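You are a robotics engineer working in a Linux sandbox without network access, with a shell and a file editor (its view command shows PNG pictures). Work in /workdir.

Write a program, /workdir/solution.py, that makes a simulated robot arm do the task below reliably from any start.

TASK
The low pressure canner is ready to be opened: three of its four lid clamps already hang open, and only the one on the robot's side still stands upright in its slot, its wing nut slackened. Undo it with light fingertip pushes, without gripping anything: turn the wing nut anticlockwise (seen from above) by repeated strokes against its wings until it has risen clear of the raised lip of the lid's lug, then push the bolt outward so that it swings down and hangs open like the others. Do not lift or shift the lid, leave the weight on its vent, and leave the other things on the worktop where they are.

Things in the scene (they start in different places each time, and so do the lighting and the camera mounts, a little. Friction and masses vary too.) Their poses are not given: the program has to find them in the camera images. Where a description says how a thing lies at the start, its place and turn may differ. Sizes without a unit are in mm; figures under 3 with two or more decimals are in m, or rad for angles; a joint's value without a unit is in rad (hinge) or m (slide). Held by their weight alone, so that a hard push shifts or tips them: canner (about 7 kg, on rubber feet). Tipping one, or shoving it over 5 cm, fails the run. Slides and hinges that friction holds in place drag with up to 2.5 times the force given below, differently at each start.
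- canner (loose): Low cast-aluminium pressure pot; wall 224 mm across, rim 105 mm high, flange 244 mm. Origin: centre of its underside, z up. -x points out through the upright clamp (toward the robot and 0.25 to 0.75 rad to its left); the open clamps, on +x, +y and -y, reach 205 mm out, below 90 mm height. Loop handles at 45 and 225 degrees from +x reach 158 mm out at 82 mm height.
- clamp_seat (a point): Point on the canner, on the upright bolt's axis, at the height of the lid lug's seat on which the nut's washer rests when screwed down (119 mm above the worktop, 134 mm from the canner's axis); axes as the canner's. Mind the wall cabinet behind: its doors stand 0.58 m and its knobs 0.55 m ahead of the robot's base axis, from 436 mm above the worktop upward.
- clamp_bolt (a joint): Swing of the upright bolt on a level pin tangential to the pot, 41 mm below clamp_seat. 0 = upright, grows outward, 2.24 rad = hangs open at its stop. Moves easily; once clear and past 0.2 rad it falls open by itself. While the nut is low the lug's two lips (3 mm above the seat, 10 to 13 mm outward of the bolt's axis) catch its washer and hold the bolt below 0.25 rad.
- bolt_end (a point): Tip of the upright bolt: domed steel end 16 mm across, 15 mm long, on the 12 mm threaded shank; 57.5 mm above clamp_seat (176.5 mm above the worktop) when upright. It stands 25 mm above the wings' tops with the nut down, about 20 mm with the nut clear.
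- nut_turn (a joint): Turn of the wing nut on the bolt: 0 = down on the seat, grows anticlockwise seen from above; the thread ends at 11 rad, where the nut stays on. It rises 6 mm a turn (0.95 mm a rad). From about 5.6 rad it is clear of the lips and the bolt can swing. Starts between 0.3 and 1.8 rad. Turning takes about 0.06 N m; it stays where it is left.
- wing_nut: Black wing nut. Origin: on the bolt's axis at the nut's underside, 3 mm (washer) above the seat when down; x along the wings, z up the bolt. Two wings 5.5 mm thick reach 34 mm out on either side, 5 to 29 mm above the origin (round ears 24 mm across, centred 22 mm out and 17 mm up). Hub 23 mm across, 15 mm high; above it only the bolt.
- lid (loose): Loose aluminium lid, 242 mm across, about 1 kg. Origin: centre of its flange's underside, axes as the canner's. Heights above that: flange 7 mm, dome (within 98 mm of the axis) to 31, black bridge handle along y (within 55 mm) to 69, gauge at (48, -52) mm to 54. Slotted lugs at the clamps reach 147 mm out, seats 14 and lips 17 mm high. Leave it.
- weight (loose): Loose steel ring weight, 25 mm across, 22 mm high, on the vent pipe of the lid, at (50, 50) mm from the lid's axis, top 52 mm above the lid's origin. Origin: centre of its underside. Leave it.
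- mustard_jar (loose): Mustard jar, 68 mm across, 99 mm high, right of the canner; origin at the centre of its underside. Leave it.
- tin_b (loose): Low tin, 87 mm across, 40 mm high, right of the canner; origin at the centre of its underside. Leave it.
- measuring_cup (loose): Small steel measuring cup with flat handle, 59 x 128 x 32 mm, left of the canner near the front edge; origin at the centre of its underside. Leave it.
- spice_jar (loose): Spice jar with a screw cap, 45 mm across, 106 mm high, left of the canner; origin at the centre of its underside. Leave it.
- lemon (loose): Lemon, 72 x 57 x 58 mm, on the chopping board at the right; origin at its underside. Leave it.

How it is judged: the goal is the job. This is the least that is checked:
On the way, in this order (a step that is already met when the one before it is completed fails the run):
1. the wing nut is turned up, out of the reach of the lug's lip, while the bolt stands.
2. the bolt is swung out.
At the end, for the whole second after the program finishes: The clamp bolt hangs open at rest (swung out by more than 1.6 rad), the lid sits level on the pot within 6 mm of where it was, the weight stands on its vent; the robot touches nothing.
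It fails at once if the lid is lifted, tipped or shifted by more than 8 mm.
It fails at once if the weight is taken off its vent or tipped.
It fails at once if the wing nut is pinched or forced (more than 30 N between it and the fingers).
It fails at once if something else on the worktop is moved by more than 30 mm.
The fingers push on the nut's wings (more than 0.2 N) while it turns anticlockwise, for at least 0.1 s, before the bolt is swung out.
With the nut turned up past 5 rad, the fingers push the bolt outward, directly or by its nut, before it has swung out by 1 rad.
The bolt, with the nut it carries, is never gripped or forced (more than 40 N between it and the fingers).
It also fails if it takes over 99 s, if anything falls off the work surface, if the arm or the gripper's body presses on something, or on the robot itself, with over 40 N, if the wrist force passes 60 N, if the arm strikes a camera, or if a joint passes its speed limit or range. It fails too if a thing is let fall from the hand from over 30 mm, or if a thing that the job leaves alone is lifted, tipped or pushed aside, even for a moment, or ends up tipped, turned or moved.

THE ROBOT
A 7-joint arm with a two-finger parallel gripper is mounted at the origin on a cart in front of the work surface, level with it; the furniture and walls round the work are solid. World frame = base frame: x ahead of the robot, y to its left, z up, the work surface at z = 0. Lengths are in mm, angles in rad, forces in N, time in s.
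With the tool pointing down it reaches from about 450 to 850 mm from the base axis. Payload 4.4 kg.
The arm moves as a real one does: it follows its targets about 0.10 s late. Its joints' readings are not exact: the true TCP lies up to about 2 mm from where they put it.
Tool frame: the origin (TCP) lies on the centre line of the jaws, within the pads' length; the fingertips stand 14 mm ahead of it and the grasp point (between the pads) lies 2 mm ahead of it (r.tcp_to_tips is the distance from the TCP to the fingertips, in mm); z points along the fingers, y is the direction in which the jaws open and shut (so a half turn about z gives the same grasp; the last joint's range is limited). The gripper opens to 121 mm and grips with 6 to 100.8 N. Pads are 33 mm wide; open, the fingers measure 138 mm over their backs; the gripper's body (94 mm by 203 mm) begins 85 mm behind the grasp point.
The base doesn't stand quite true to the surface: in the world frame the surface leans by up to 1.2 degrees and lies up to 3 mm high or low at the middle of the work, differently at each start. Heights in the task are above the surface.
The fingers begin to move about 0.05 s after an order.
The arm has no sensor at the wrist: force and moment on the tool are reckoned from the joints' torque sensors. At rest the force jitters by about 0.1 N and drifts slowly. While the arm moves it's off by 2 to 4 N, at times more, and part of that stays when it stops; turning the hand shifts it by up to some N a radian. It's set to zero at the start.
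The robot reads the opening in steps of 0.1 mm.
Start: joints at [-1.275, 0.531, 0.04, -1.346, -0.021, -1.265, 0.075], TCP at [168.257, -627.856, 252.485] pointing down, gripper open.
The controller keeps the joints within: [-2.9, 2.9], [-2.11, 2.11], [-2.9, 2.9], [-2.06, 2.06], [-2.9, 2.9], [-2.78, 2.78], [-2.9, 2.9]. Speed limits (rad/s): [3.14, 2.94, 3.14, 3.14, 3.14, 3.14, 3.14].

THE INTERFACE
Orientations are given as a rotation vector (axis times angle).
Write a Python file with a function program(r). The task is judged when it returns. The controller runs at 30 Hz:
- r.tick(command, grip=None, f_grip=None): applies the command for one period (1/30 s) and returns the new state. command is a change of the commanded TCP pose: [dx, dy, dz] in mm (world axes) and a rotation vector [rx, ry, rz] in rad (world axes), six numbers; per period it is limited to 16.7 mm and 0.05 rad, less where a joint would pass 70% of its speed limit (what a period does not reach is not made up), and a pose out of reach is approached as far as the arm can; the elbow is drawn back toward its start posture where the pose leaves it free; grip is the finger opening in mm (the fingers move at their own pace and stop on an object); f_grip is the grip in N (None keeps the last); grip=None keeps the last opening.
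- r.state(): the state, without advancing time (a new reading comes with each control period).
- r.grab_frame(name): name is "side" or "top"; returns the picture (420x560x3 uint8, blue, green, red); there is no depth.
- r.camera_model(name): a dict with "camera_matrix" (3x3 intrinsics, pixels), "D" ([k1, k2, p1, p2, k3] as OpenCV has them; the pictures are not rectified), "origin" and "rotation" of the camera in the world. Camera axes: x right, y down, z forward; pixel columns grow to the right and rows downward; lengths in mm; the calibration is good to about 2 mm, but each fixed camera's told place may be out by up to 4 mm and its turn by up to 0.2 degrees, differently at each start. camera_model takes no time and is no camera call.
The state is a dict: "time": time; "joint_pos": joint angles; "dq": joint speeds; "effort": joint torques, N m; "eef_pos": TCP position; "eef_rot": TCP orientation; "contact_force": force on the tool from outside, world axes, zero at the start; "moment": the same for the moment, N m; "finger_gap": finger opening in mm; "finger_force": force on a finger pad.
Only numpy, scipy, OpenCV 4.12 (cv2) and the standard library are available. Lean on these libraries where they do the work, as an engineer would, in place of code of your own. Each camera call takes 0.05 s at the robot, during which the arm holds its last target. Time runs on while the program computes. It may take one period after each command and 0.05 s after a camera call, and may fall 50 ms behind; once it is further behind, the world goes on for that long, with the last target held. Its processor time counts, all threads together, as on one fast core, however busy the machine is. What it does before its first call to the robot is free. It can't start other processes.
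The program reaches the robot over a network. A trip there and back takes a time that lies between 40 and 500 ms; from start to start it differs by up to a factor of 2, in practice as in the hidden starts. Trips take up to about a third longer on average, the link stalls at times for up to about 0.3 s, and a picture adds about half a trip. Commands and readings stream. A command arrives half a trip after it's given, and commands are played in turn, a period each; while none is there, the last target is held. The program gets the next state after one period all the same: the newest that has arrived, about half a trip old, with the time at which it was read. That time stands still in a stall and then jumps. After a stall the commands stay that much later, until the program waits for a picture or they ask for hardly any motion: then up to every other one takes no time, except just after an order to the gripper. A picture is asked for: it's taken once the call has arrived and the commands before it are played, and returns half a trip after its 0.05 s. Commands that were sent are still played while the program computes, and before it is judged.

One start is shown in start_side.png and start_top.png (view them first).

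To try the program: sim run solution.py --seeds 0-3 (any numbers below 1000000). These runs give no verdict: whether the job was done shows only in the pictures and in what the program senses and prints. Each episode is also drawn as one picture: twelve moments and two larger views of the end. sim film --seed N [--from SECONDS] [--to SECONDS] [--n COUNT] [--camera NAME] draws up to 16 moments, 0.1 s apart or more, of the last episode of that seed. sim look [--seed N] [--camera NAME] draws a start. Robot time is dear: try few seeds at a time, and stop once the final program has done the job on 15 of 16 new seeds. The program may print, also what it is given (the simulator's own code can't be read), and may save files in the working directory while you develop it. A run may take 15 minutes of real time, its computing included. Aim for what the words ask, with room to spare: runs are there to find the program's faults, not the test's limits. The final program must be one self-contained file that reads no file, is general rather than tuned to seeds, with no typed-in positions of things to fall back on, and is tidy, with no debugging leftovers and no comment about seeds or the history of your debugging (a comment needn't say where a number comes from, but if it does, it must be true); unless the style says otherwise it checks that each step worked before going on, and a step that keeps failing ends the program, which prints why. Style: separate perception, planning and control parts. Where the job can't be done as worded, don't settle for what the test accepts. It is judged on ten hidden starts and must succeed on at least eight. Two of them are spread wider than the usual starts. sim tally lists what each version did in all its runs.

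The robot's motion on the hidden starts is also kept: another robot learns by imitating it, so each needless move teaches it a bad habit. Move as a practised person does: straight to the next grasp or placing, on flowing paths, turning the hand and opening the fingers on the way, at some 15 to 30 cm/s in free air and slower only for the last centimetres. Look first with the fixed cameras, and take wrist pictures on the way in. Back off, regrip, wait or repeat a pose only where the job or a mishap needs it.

View /workdir/start_side.png

View /workdir/start_top.png

```bash
cd /workdir; ls -la; sim --help; sim run --help; sim look --help; sim film --help; nproc; python3 -c "import cv2,scipy,numpy;print(cv2.__version__,scipy.__version__,numpy.__version__)"
```

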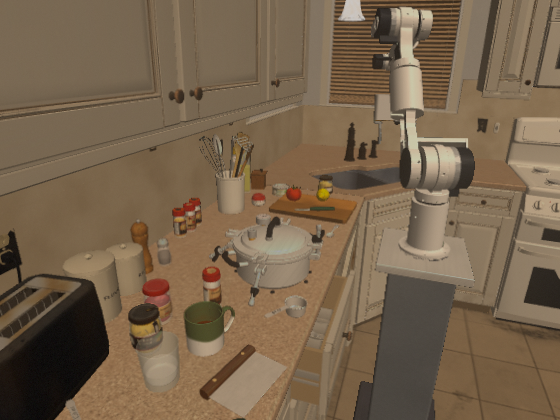

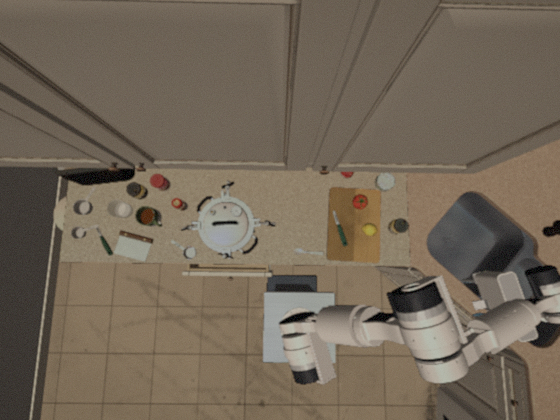

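```text
total 704
drwxr-xr-x  3 agent agent   4096 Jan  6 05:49 .
drwxr-xr-x 23 root  root    4096 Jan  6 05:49 ..
drwxr-xr-x  2 agent agent   4096 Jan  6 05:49 pics
-rw-r--r--  1 agent agent 318011 Jan  1  1970 start_side.png
-rw-r--r--  1 agent agent 385637 Jan  1  1970 start_top.png
usage: sim [-h] {run,look,film,tally} ...

positional arguments:
  {run,look,film,tally}

options:
  -h, --help            show this help message and exit
usage: sim run [-h] [--seeds SEEDS] [--film] program

positional arguments:
  program

options:
  -h, --help     show this help message and exit
  --seeds SEEDS
  --film
usage: sim look [-h] [--seed SEED] [--camera CAMERA]

options:
  -h, --help       show this help message and exit
  --seed SEED
  --camera CAMERA
usage: sim film [-h] [--seed SEED] [--from START] [--to STOP] [--n N]
                [--camera CAMERA]

options:
  -h, --help       show this help message and exit
  --seed SEED
  --from START
  --to STOP
  --n N
  --camera CAMERA
4
4.12.0 1.16.1 2.3.5
```

```bash
cd /workdir; mkdir -p data; cat > grab.py <<'E'
import numpy as np, pickle, time, os
def program(r):
    s=r.state()
    d={'state':s,'cams':{n:r.camera_model(n) for n in('side','top')}}
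    d['img']={n:[] for n in('side','top')}
    for k in range(4):
        for n in('side','top'):
            d['img'][n].append(r.grab_frame(n)); print(r.state()['time'],end=' ')
    print(s); print(d['cams']); print([a for a in dir(r) if not a.startswith('_')], r.tcp_to_tips)
    k=int(abs(np.array(d['cams']['top']['origin'])[0])*1000)
    pickle.dump(d,open('/workdir/data/g_%d.pkl'%k,'wb')); print('saved',k)
E
time sim run grab.py --seeds 0-3; ls data pics
```

```text
seed 0: ran (4.39 s)
  peaks (forces smoothed over 0.04 s; joint_speed as a share of its limit): {'wrist_N': 0.03, 'joint_speed': 0.0}
  printed:
    0.2833 0.675 1.0583 1.4417 1.825 2.2083 2.5917 2.9833 {'time': 0.0, 'joint_pos': array([-1.274723  ,  0.53119436,  0.04042202, -1.34581915, -0.02127027,
           -1.26508878,  0.07545416]), 'dq': array([-1.09469726e-03, -5.09560733e-04, -1.06145180e-03,  9.32643226e-04,
            6.74649455e-04,  6.84980122e-04, -5.93116223e-05]), 'effort': array([-2.17665723e-01, -4.93608390e+01, -2.15644328e+00,  1.82745358e+01,
           -1.05258723e+00,  2.31398617e-02,  1.87663776e-02]), 'eef_pos': array([ 168.34152024, -627.79405722,  252.46837877]), 'eef_rot': array([-2.49230745e+00,  1.91225447e+00, -4.83774767e-05]), 'contact_force': array([0., 0., 0.]), 'moment': array([-0.0014829 , -0.0009592 , -0.00223052]), 'finger_force': 0.0, 'finger_gap': 121.11000000000001}
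    {'side': {'camera_matrix': array([[386.38516455,   0.        , 281.35128854],
           [  0.        , 386.38516455, 205.16905452],
           [  0.        ,   0.        ,   1.        ]]), 'D': array([-0.03551789,  0.        ,  0.        ,  0.        ,  0.        ]), 'origin': array([  67.38989443, 1289.40198924,  611.40160177]), 'rotation': array([-0.38112657,  2.39735028, -1.65984047])}, 'top': {'camera_matrix': array([[307.56112233,   0.        , 282.84061434],
           [  0.        , 307.56112233, 207.26745753],
           [  0.        ,   0.        ,   1.        ]]), 'D': array([0.00087693, 0.        , 0.        , 0.        , 0.        ]), 'origin': array([ 328.30365183,   80.06012347, 1431.93658553]), 'rotation': array([-2.148545  ,  2.14117912, -0.14002001])}}
    ['Unreachable', 'camera_model', 'grab_frame', 'state', 'tcp_to_tips', 'tick'] 14.0
    saved 328303
seed 1: ran (4.43 s)
  peaks (forces smoothed over 0.04 s; joint_speed as a share of its limit): {'wrist_N': 0.04, 'joint_speed': 0.0}
  printed:
    0.2833 0.675 1.0583 1.4583 1.85 2.2417 2.625 3.0167 {'time': 0.0, 'joint_pos': array([-1.27471487,  0.53122622,  0.04036257, -1.34585384, -0.0212729 ,
           -1.26499003,  0.07538533]), 'dq': array([-0.00097393, -0.00019585,  0.00116573,  0.00104606,  0.0007573 ,
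            0.00068889,  0.00043072]), 'effort': array([ 7.19072300e-01, -4.96232246e+01, -1.80432820e+00,  1.82309089e+01,
           -9.53296307e-01,  3.64375519e-03,  1.87884457e-02]), 'eef_pos': array([ 168.31770462, -627.81469784,  252.43772354]), 'eef_rot': array([-2.49236753e+00,  1.91224676e+00, -6.24537067e-05]), 'contact_force': array([0., 0., 0.]), 'moment': array([ 0.0022011 , -0.00503602,  0.00148996]), 'finger_force': 0.0, 'finger_gap': 121.11000000000001}
    {'side': {'camera_matrix': array([[386.38516455,   0.        , 281.35128854],
           [  0.        , 386.38516455, 205.16905452],
           [  0.        ,   0.        ,   1.        ]]), 'D': array([-0.03551789,  0.        ,  0.        ,  0.        ,  0.        ]), 'origin': array([  94.99237807, 1302.01191451,  623.35631795]), 'rotation': array([-0.3895708 ,  2.4317571 , -1.66488381])}, 'top': {'camera_matrix': array([[307.56112233,   0.        , 282.84061434],
           [  0.        , 307.56112233, 207.26745753],
           [  0.        ,   0.        ,   1.        ]]), 'D': array([0.00087693, 0.        , 0.        , 0.        , 0.        ]), 'origin': array([ 353.69746836,   86.11738099, 1428.70067649]), 'rotation': array([-2.15411577,  2.19501252, -0.11615012])}}
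    ['Unreachable', 'camera_model', 'grab_frame', 'state', 'tcp_to_tips', 'tick'] 14.0
    saved 353697
seed 2: ran (4.32 s)
  peaks (forces smoothed over 0.04 s; joint_speed as a share of its limit): {'wrist_N': 0.03, 'joint_speed': 0.0}
  printed:
    0.2583 0.6417 1.0167 1.3917 1.7667 2.15 2.5333 2.9083 {'time': 0.0, 'joint_pos': array([-1.27463516,  0.53189342,  0.04039826, -1.3458211 , -0.02129492,
           -1.26496998,  0.07540873]), 'dq': array([ 0.00062492,  0.00042902,  0.00036662, -0.00086366,  0.00049354,
            0.0004569 , -0.00014715]), 'effort': array([-4.37986039e-01, -4.58250017e+01, -2.26042979e+00,  1.82823043e+01,
           -1.06531943e+00,  2.77442454e-02, -3.39800429e-03]), 'eef_pos': array([ 168.38186268, -627.80082496,  252.01595898]), 'eef_rot': array([-2.49217401e+00,  1.91191420e+00,  7.22583503e-04]), 'contact_force': array([0., 0., 0.]), 'moment': array([ 0.00055434,  0.00289203, -0.00157511]), 'finger_force': 0.0, 'finger_gap': 121.11000000000001}
    {'side': {'camera_matrix': array([[386.38516455,   0.        , 281.35128854],
           [  0.        , 386.38516455, 205.16905452],
           [  0.        ,   0.        ,   1.        ]]), 'D': array([-0.03551789,  0.        ,  0.        ,  0.        ,  0.        ]), 'origin': array([  87.0538007 , 1286.44425624,  627.51723564]), 'rotation': array([-0.37533539,  2.40303977, -1.63480444])}, 'top': {'camera_matrix': array([[307.56112233,   0.        , 282.84061434],
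           [  0.        , 307.56112233, 207.26745753],
           [  0.        ,   0.        ,   1.        ]]), 'D': array([0.00087693, 0.        , 0.        , 0.        , 0.        ]), 'origin': array([ 309.46546326,   57.83504068, 1451.42827419]), 'rotation': array([-2.1086992 ,  2.17349017, -0.12876996])}}
    ['Unreachable', 'camera_model', 'grab_frame', 'state', 'tcp_to_tips', 'tick'] 14.0
    saved 309465
seed 3: ran (3.63 s)
  peaks (forces smoothed over 0.04 s; joint_speed as a share of its limit): {'wrist_N': 0.04, 'joint_speed': 0.0}
  printed:
    0.2167 0.5083 0.8 1.0917 1.375 1.675 1.9583 2.25 {'time': 0.0, 'joint_pos': array([-1.27465365,  0.53189403,  0.04037356, -1.34647947, -0.02120067,
           -1.26500567,  0.07541984]), 'dq': array([ 9.45833120e-05,  6.16555533e-04, -3.19180681e-04, -2.89503567e-04,
           -9.79225046e-05, -1.01466964e-03,  5.06525078e-05]), 'effort': array([-1.19261235e+00, -4.63135007e+01, -2.55177697e+00,  1.66860290e+01,
           -1.11497184e+00, -1.86251813e-02,  2.23356845e-02]), 'eef_pos': array([ 168.28372757, -627.48012277,  251.76135248]), 'eef_rot': array([-2.49175484e+00,  1.91172304e+00,  1.56588786e-03]), 'contact_force': array([0., 0., 0.]), 'moment': array([-0.00146493, -0.00203652, -0.00311419]), 'finger_force': 0.0, 'finger_gap': 121.11000000000001}
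    {'side': {'camera_matrix': array([[386.38516455,   0.        , 281.35128854],
           [  0.        , 386.38516455, 205.16905452],
           [  0.        ,   0.        ,   1.        ]]), 'D': array([-0.03551789,  0.        ,  0.        ,  0.        ,  0.        ]), 'origin': array([  54.79920996, 1288.20493635,  604.95130183]), 'rotation': array([-0.43981527,  2.39579384, -1.65330718])}, 'top': {'camera_matrix': array([[307.56112233,   0.        , 282.84061434],
           [  0.        , 307.56112233, 207.26745753],
           [  0.        ,   0.        ,   1.        ]]), 'D': array([0.00087693, 0.        , 0.        , 0.        , 0.        ]), 'origin': array([ 301.36559205,   69.11348362, 1442.0761647 ]), 'rotation': array([-2.12864181,  2.15681094, -0.14166913])}}
    ['Unreachable', 'camera_model', 'grab_frame', 'state', 'tcp_to_tips', 'tick'] 14.0
    saved 301365
4 run
data:
g_301365.pkl
g_309465.pkl
g_328303.pkl
g_353697.pkl

pics:

real	0m38.270s
user	0m0.032s
sys	0m0.020s
```

```bash
cd /workdir; mv data/g_328303.pkl data/s0.pkl; mv data/g_353697.pkl data/s1.pkl; mv data/g_309465.pkl data/s2.pkl; mv data/g_301365.pkl data/s3.pkl
cat > v.py <<'E'
import pickle,cv2,numpy as np
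rows=[]
for k in range(4):
    d=pickle.load(open(f'data/s{k}.pkl','rb'))
    rows.append(np.hstack([d['img'][n][0] for n in('side','top')]))
    print([np.std(np.array(d['img'][n],float),0,ddof=1).mean() for n in ('side','top')])
cv2.imwrite('pics/a.png',np.vstack(rows))
E
python3 v.py; sim look --seed 0 --camera side; ls pics
```

View /workdir/pics/a.png

```text
[np.float64(0.7542258204232616), np.float64(2.2503456060830613)]
[np.float64(0.7482263106416552), np.float64(2.3315156321895354)]
[np.float64(0.740821105904387), np.float64(2.3061167057801257)]
[np.float64(0.7747409406064755), np.float64(2.292996371403307)]
picture: /workdir/pics/look_1.png
a.png
look_1.png
```

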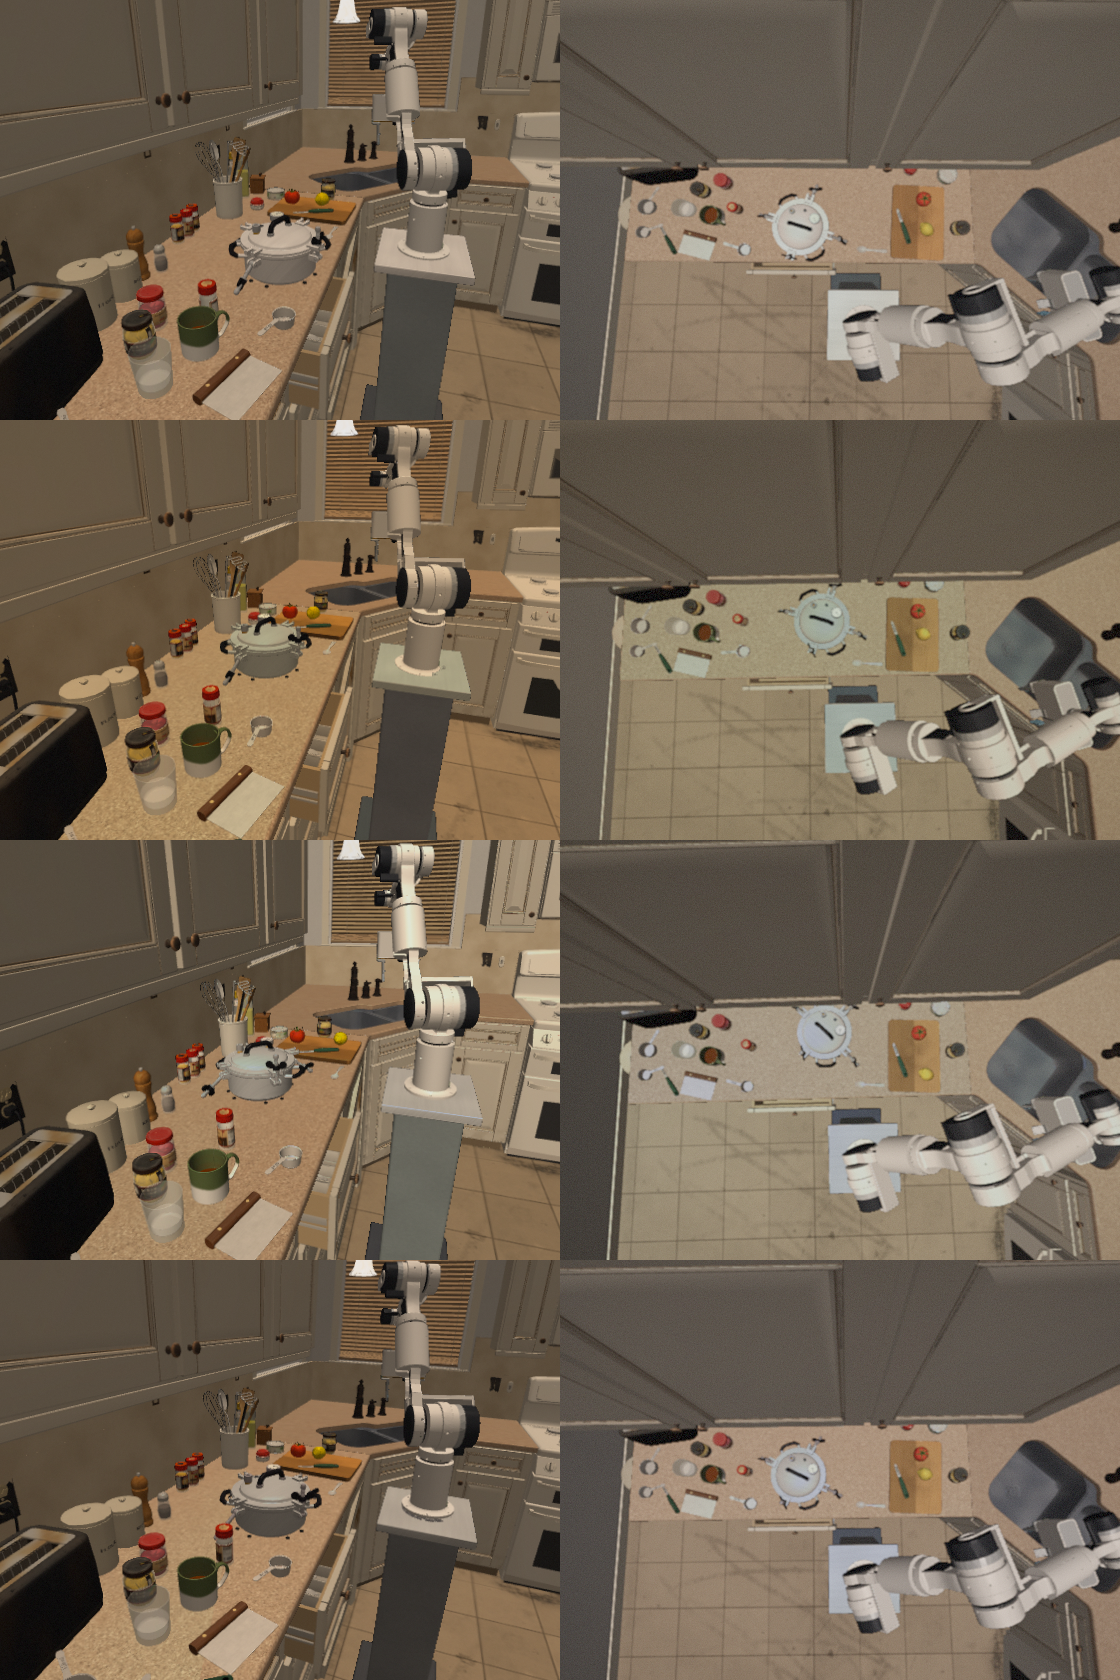

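```bash
cd /workdir; cat > v.py <<'E'
import pickle,cv2,numpy as np
rows=[]
C=[((280,250),(240,226)),((268,228),(262,202)),((260,230),(264,192)),((270,245),(238,214))]
for k in range(4):
    d=pickle.load(open(f'data/s{k}.pkl','rb'))
    r=[]
    for n,c,w,s in zip(('side','top'),C[k],(62,45),(8,8)):
        im=np.mean(d['img'][n],0)[c[1]-45:c[1]+45,c[0]-w:c[0]+w]
        r.append(cv2.resize(np.clip(im*1.3,0,255).astype(np.uint8),None,fx=s,fy=s,interpolation=cv2.INTER_CUBIC))
    rows.append(np.hstack(r))
cv2.imwrite('pics/a.png',np.vstack(rows[:2]));cv2.imwrite('pics/b.png',np.vstack(rows[2:]))
E
python3 v.py
```

View /workdir/pics/a.png

View /workdir/pics/b.png

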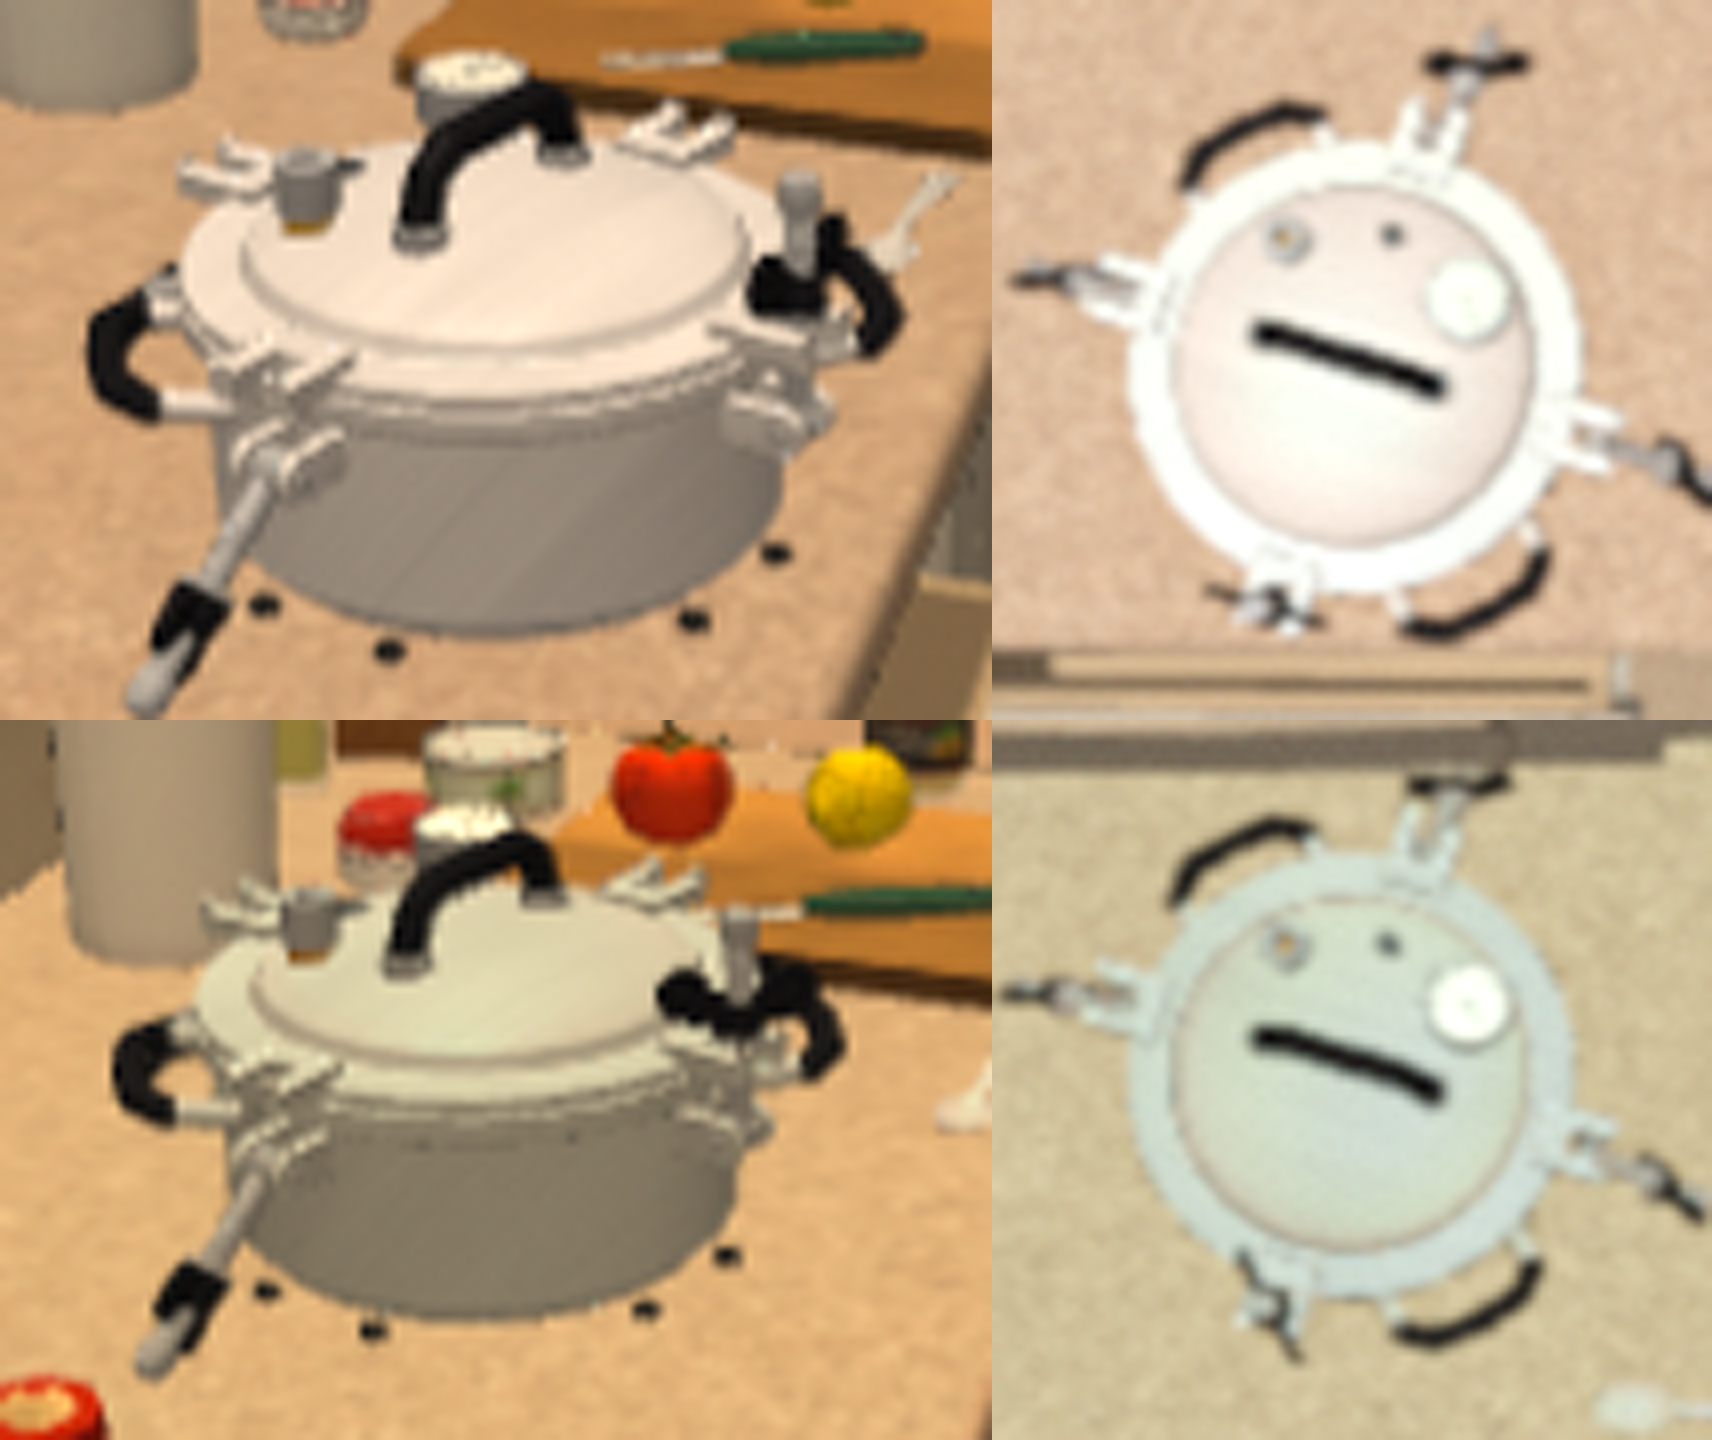

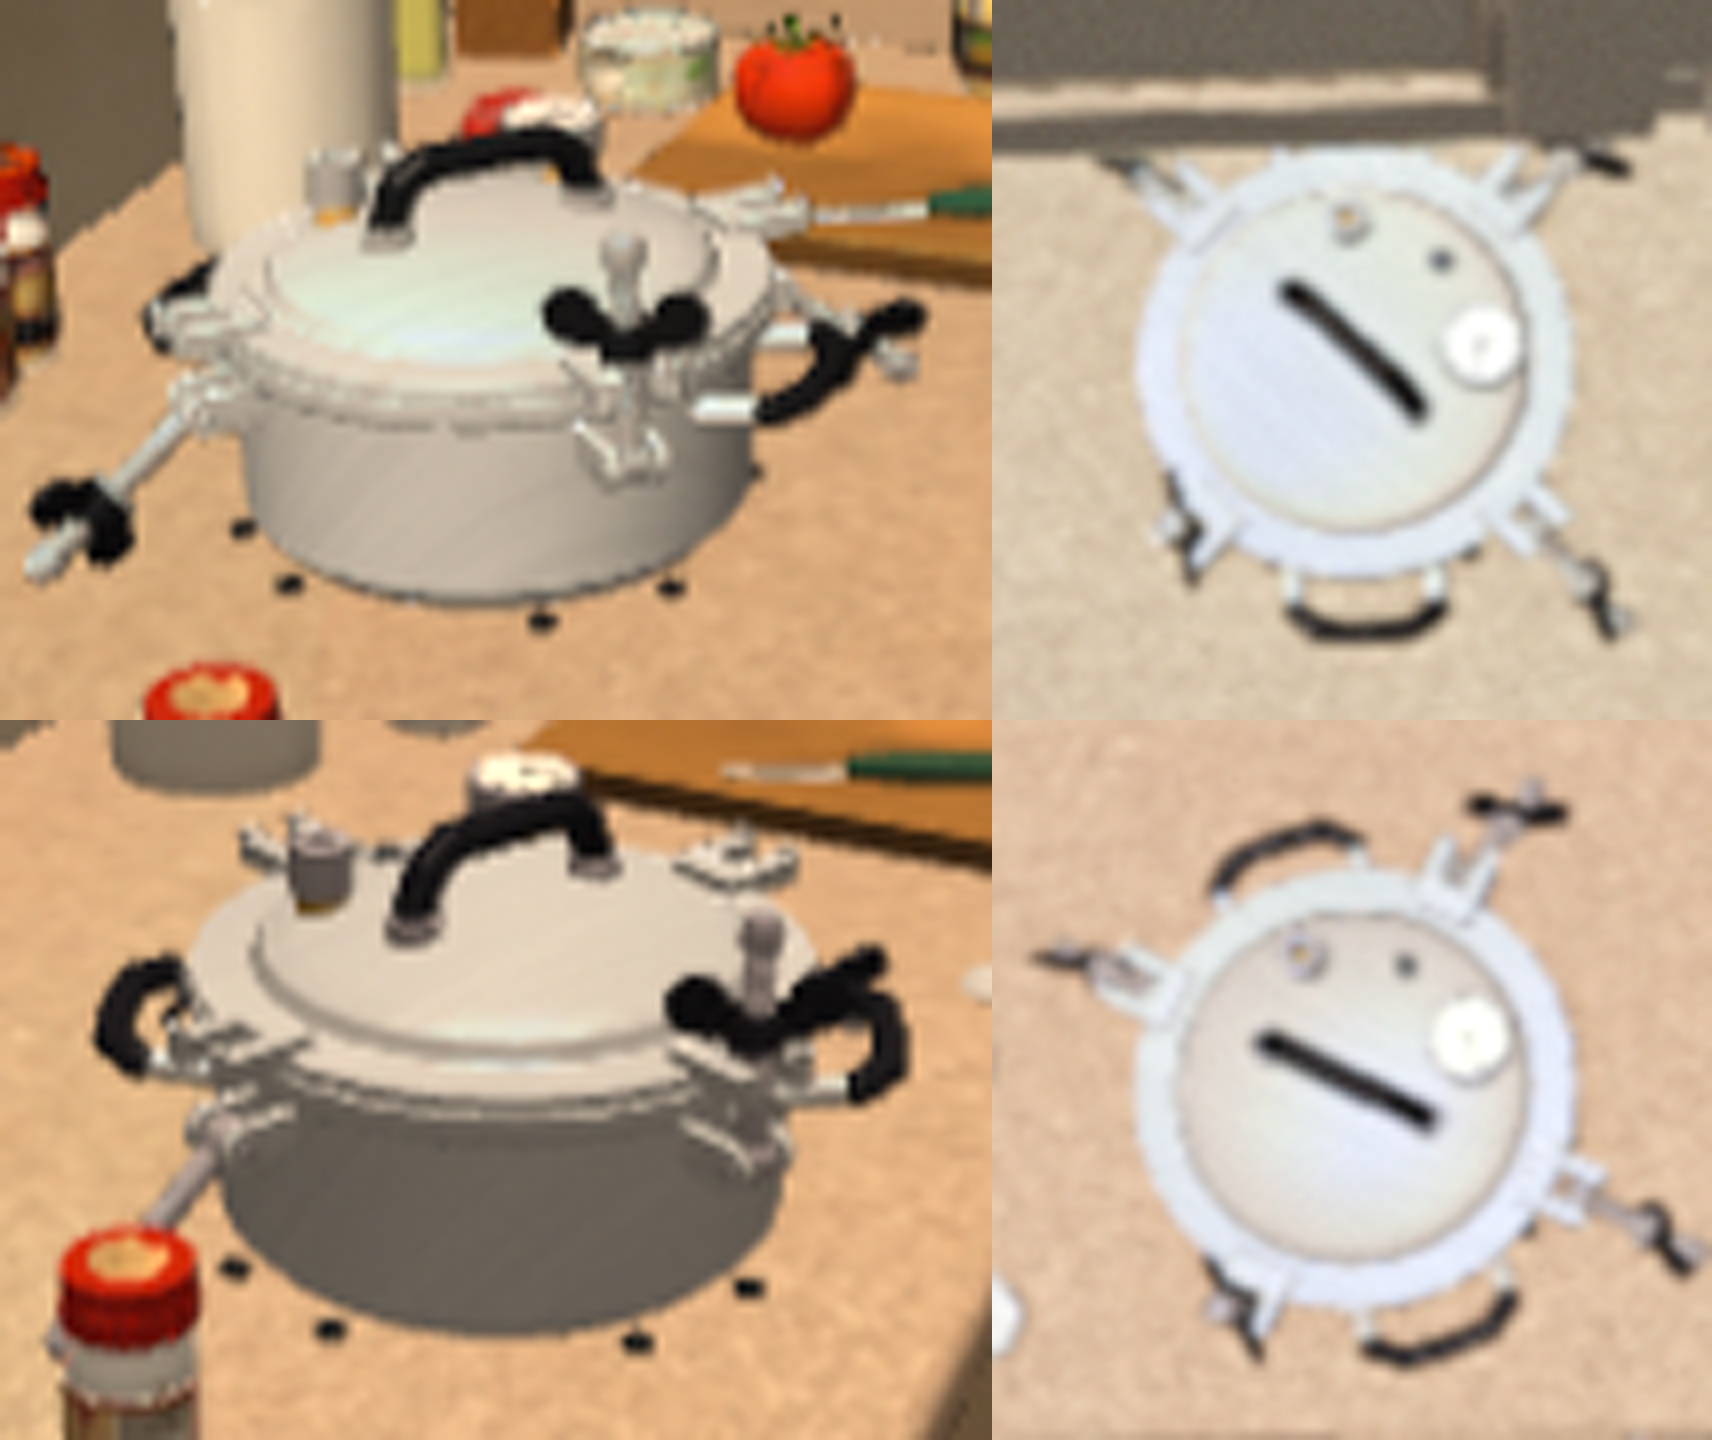

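```bash
cd /workdir; cat > probe.py <<'E'
import numpy as np, pickle
from scipy.spatial.transform import Rotation as R
def down(yaw,tilt=0,az=0):
    return R.from_rotvec(tilt*np.array([-np.sin(az),np.cos(az),0]))*R.from_euler('z',yaw)*R.from_euler('x',np.pi)
def program(r):
    s=r.state(); log=[]; pics=[]
    st={'p':np.array(s['eef_pos']),'R':R.from_rotvec(s['eef_rot'])}
    x=st['R'].apply([1,0,0]); p=st['p']
    cur=np.array([np.hypot(*p[:2]),np.arctan2(p[1],p[0]),p[2],np.arctan2(x[1],x[0]),0,0]); print(cur)
    def go(t,T,g=0):
        nonlocal cur
        t=np.array(t,float);n=int(T*30)
        for i in range(1,n+1):
            u=i/n;u=u*u*(3-2*u);c=cur+(t-cur)*u
            p=np.array([c[0]*np.cos(c[1]),c[0]*np.sin(c[1]),c[2]]);Q=down(c[3],c[4],c[1]+c[5])
            s=r.tick(np.r_[p-st['p'],(Q*st['R'].inv()).as_rotvec()],grip=g,f_grip=10);st['p']=p;st['R']=Q
            log.append((s,p,Q.as_rotvec()))
        cur=t
        for i in range(15): s=r.tick(np.zeros(6)); log.append((s,p,Q.as_rotvec()))
        pics.append(({n:r.grab_frame(n) for n in('side','top')},r.state()))
        print(np.round(p),np.round(s['eef_pos'],1),np.round(s['joint_pos'],2),np.round(s['contact_force'],1))
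    go([520,-1.0,330,-0.6,0.3,1.57],1.5)
    go([460,0,280,0,0,0],2.5)
    go([460,0.75,260,0.0,0,0],2)
    go([750,1.25,300,0.0,0,0],2.5)
    go([750,1.25,300,1.57,0,0],2)
    go([450,0.8,250,0.8,0,0],2.5)
    go([380,0.8,250,0.8,0.2,0],1.5)
    pickle.dump((log,pics,{n:r.camera_model(n) for n in('side','top')}),open('/workdir/data/probe.pkl','wb'))
E
sim run probe.py --seeds 0; ls pics
```

```text
seed 0: ran (24.86 s)
  peaks (forces smoothed over 0.04 s; joint_speed as a share of its limit): {'wrist_N': 1.29, 'joint_speed': 0.36}
  printed:
    [649.97249612  -1.30881176 252.46837877  -1.30891596   0.
       0.        ]
    [ 281. -438.  330.] [ 279.9 -438.   329.9] [-0.79  0.27  0.08 -1.62 -0.32 -1.35 -0.03] [-2.7  0.1 -1. ]
    [460.   0. 280.] [459.3  -0.6 279.9] [-0.07  0.15  0.18 -1.84 -0.03 -1.16  0.12] [-5.4 -2.9 -0.3]
    [337. 314. 260.] [336.7 312.7 259.7] [ 0.66  0.16  0.2  -1.87 -0.04 -1.11  0.88] [-5.2 -2.4 -0.2]
    [236. 712. 300.] [236.8 711.4 300.1] [ 1.19  0.7   0.24 -0.93 -0.15 -1.54  1.39] [-4.8 -1.5 -0.6]
    [236. 712. 300.] [236.6 711.3 300.4] [ 1.13  0.68  0.38 -0.96 -0.24 -1.54 -0.13] [-3.1 -7.9 -0.9]
    [314. 323. 250.] [313.5 323.  250. ] [ 0.99  0.21 -0.12 -1.85  0.03 -1.08  0.06] [-5.  -4.2  0.1]
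    [265. 273. 250.] [264.7 272.6 250. ] [ 0.98  0.21 -0.11 -1.86  0.04 -1.27  0.05] [-5.  -4.4  0.4]
seed 0 drawn, picture: /workdir/pics/film_5_0.png
1 run
a.png
b.png
film_5_0.png
look_1.png
```

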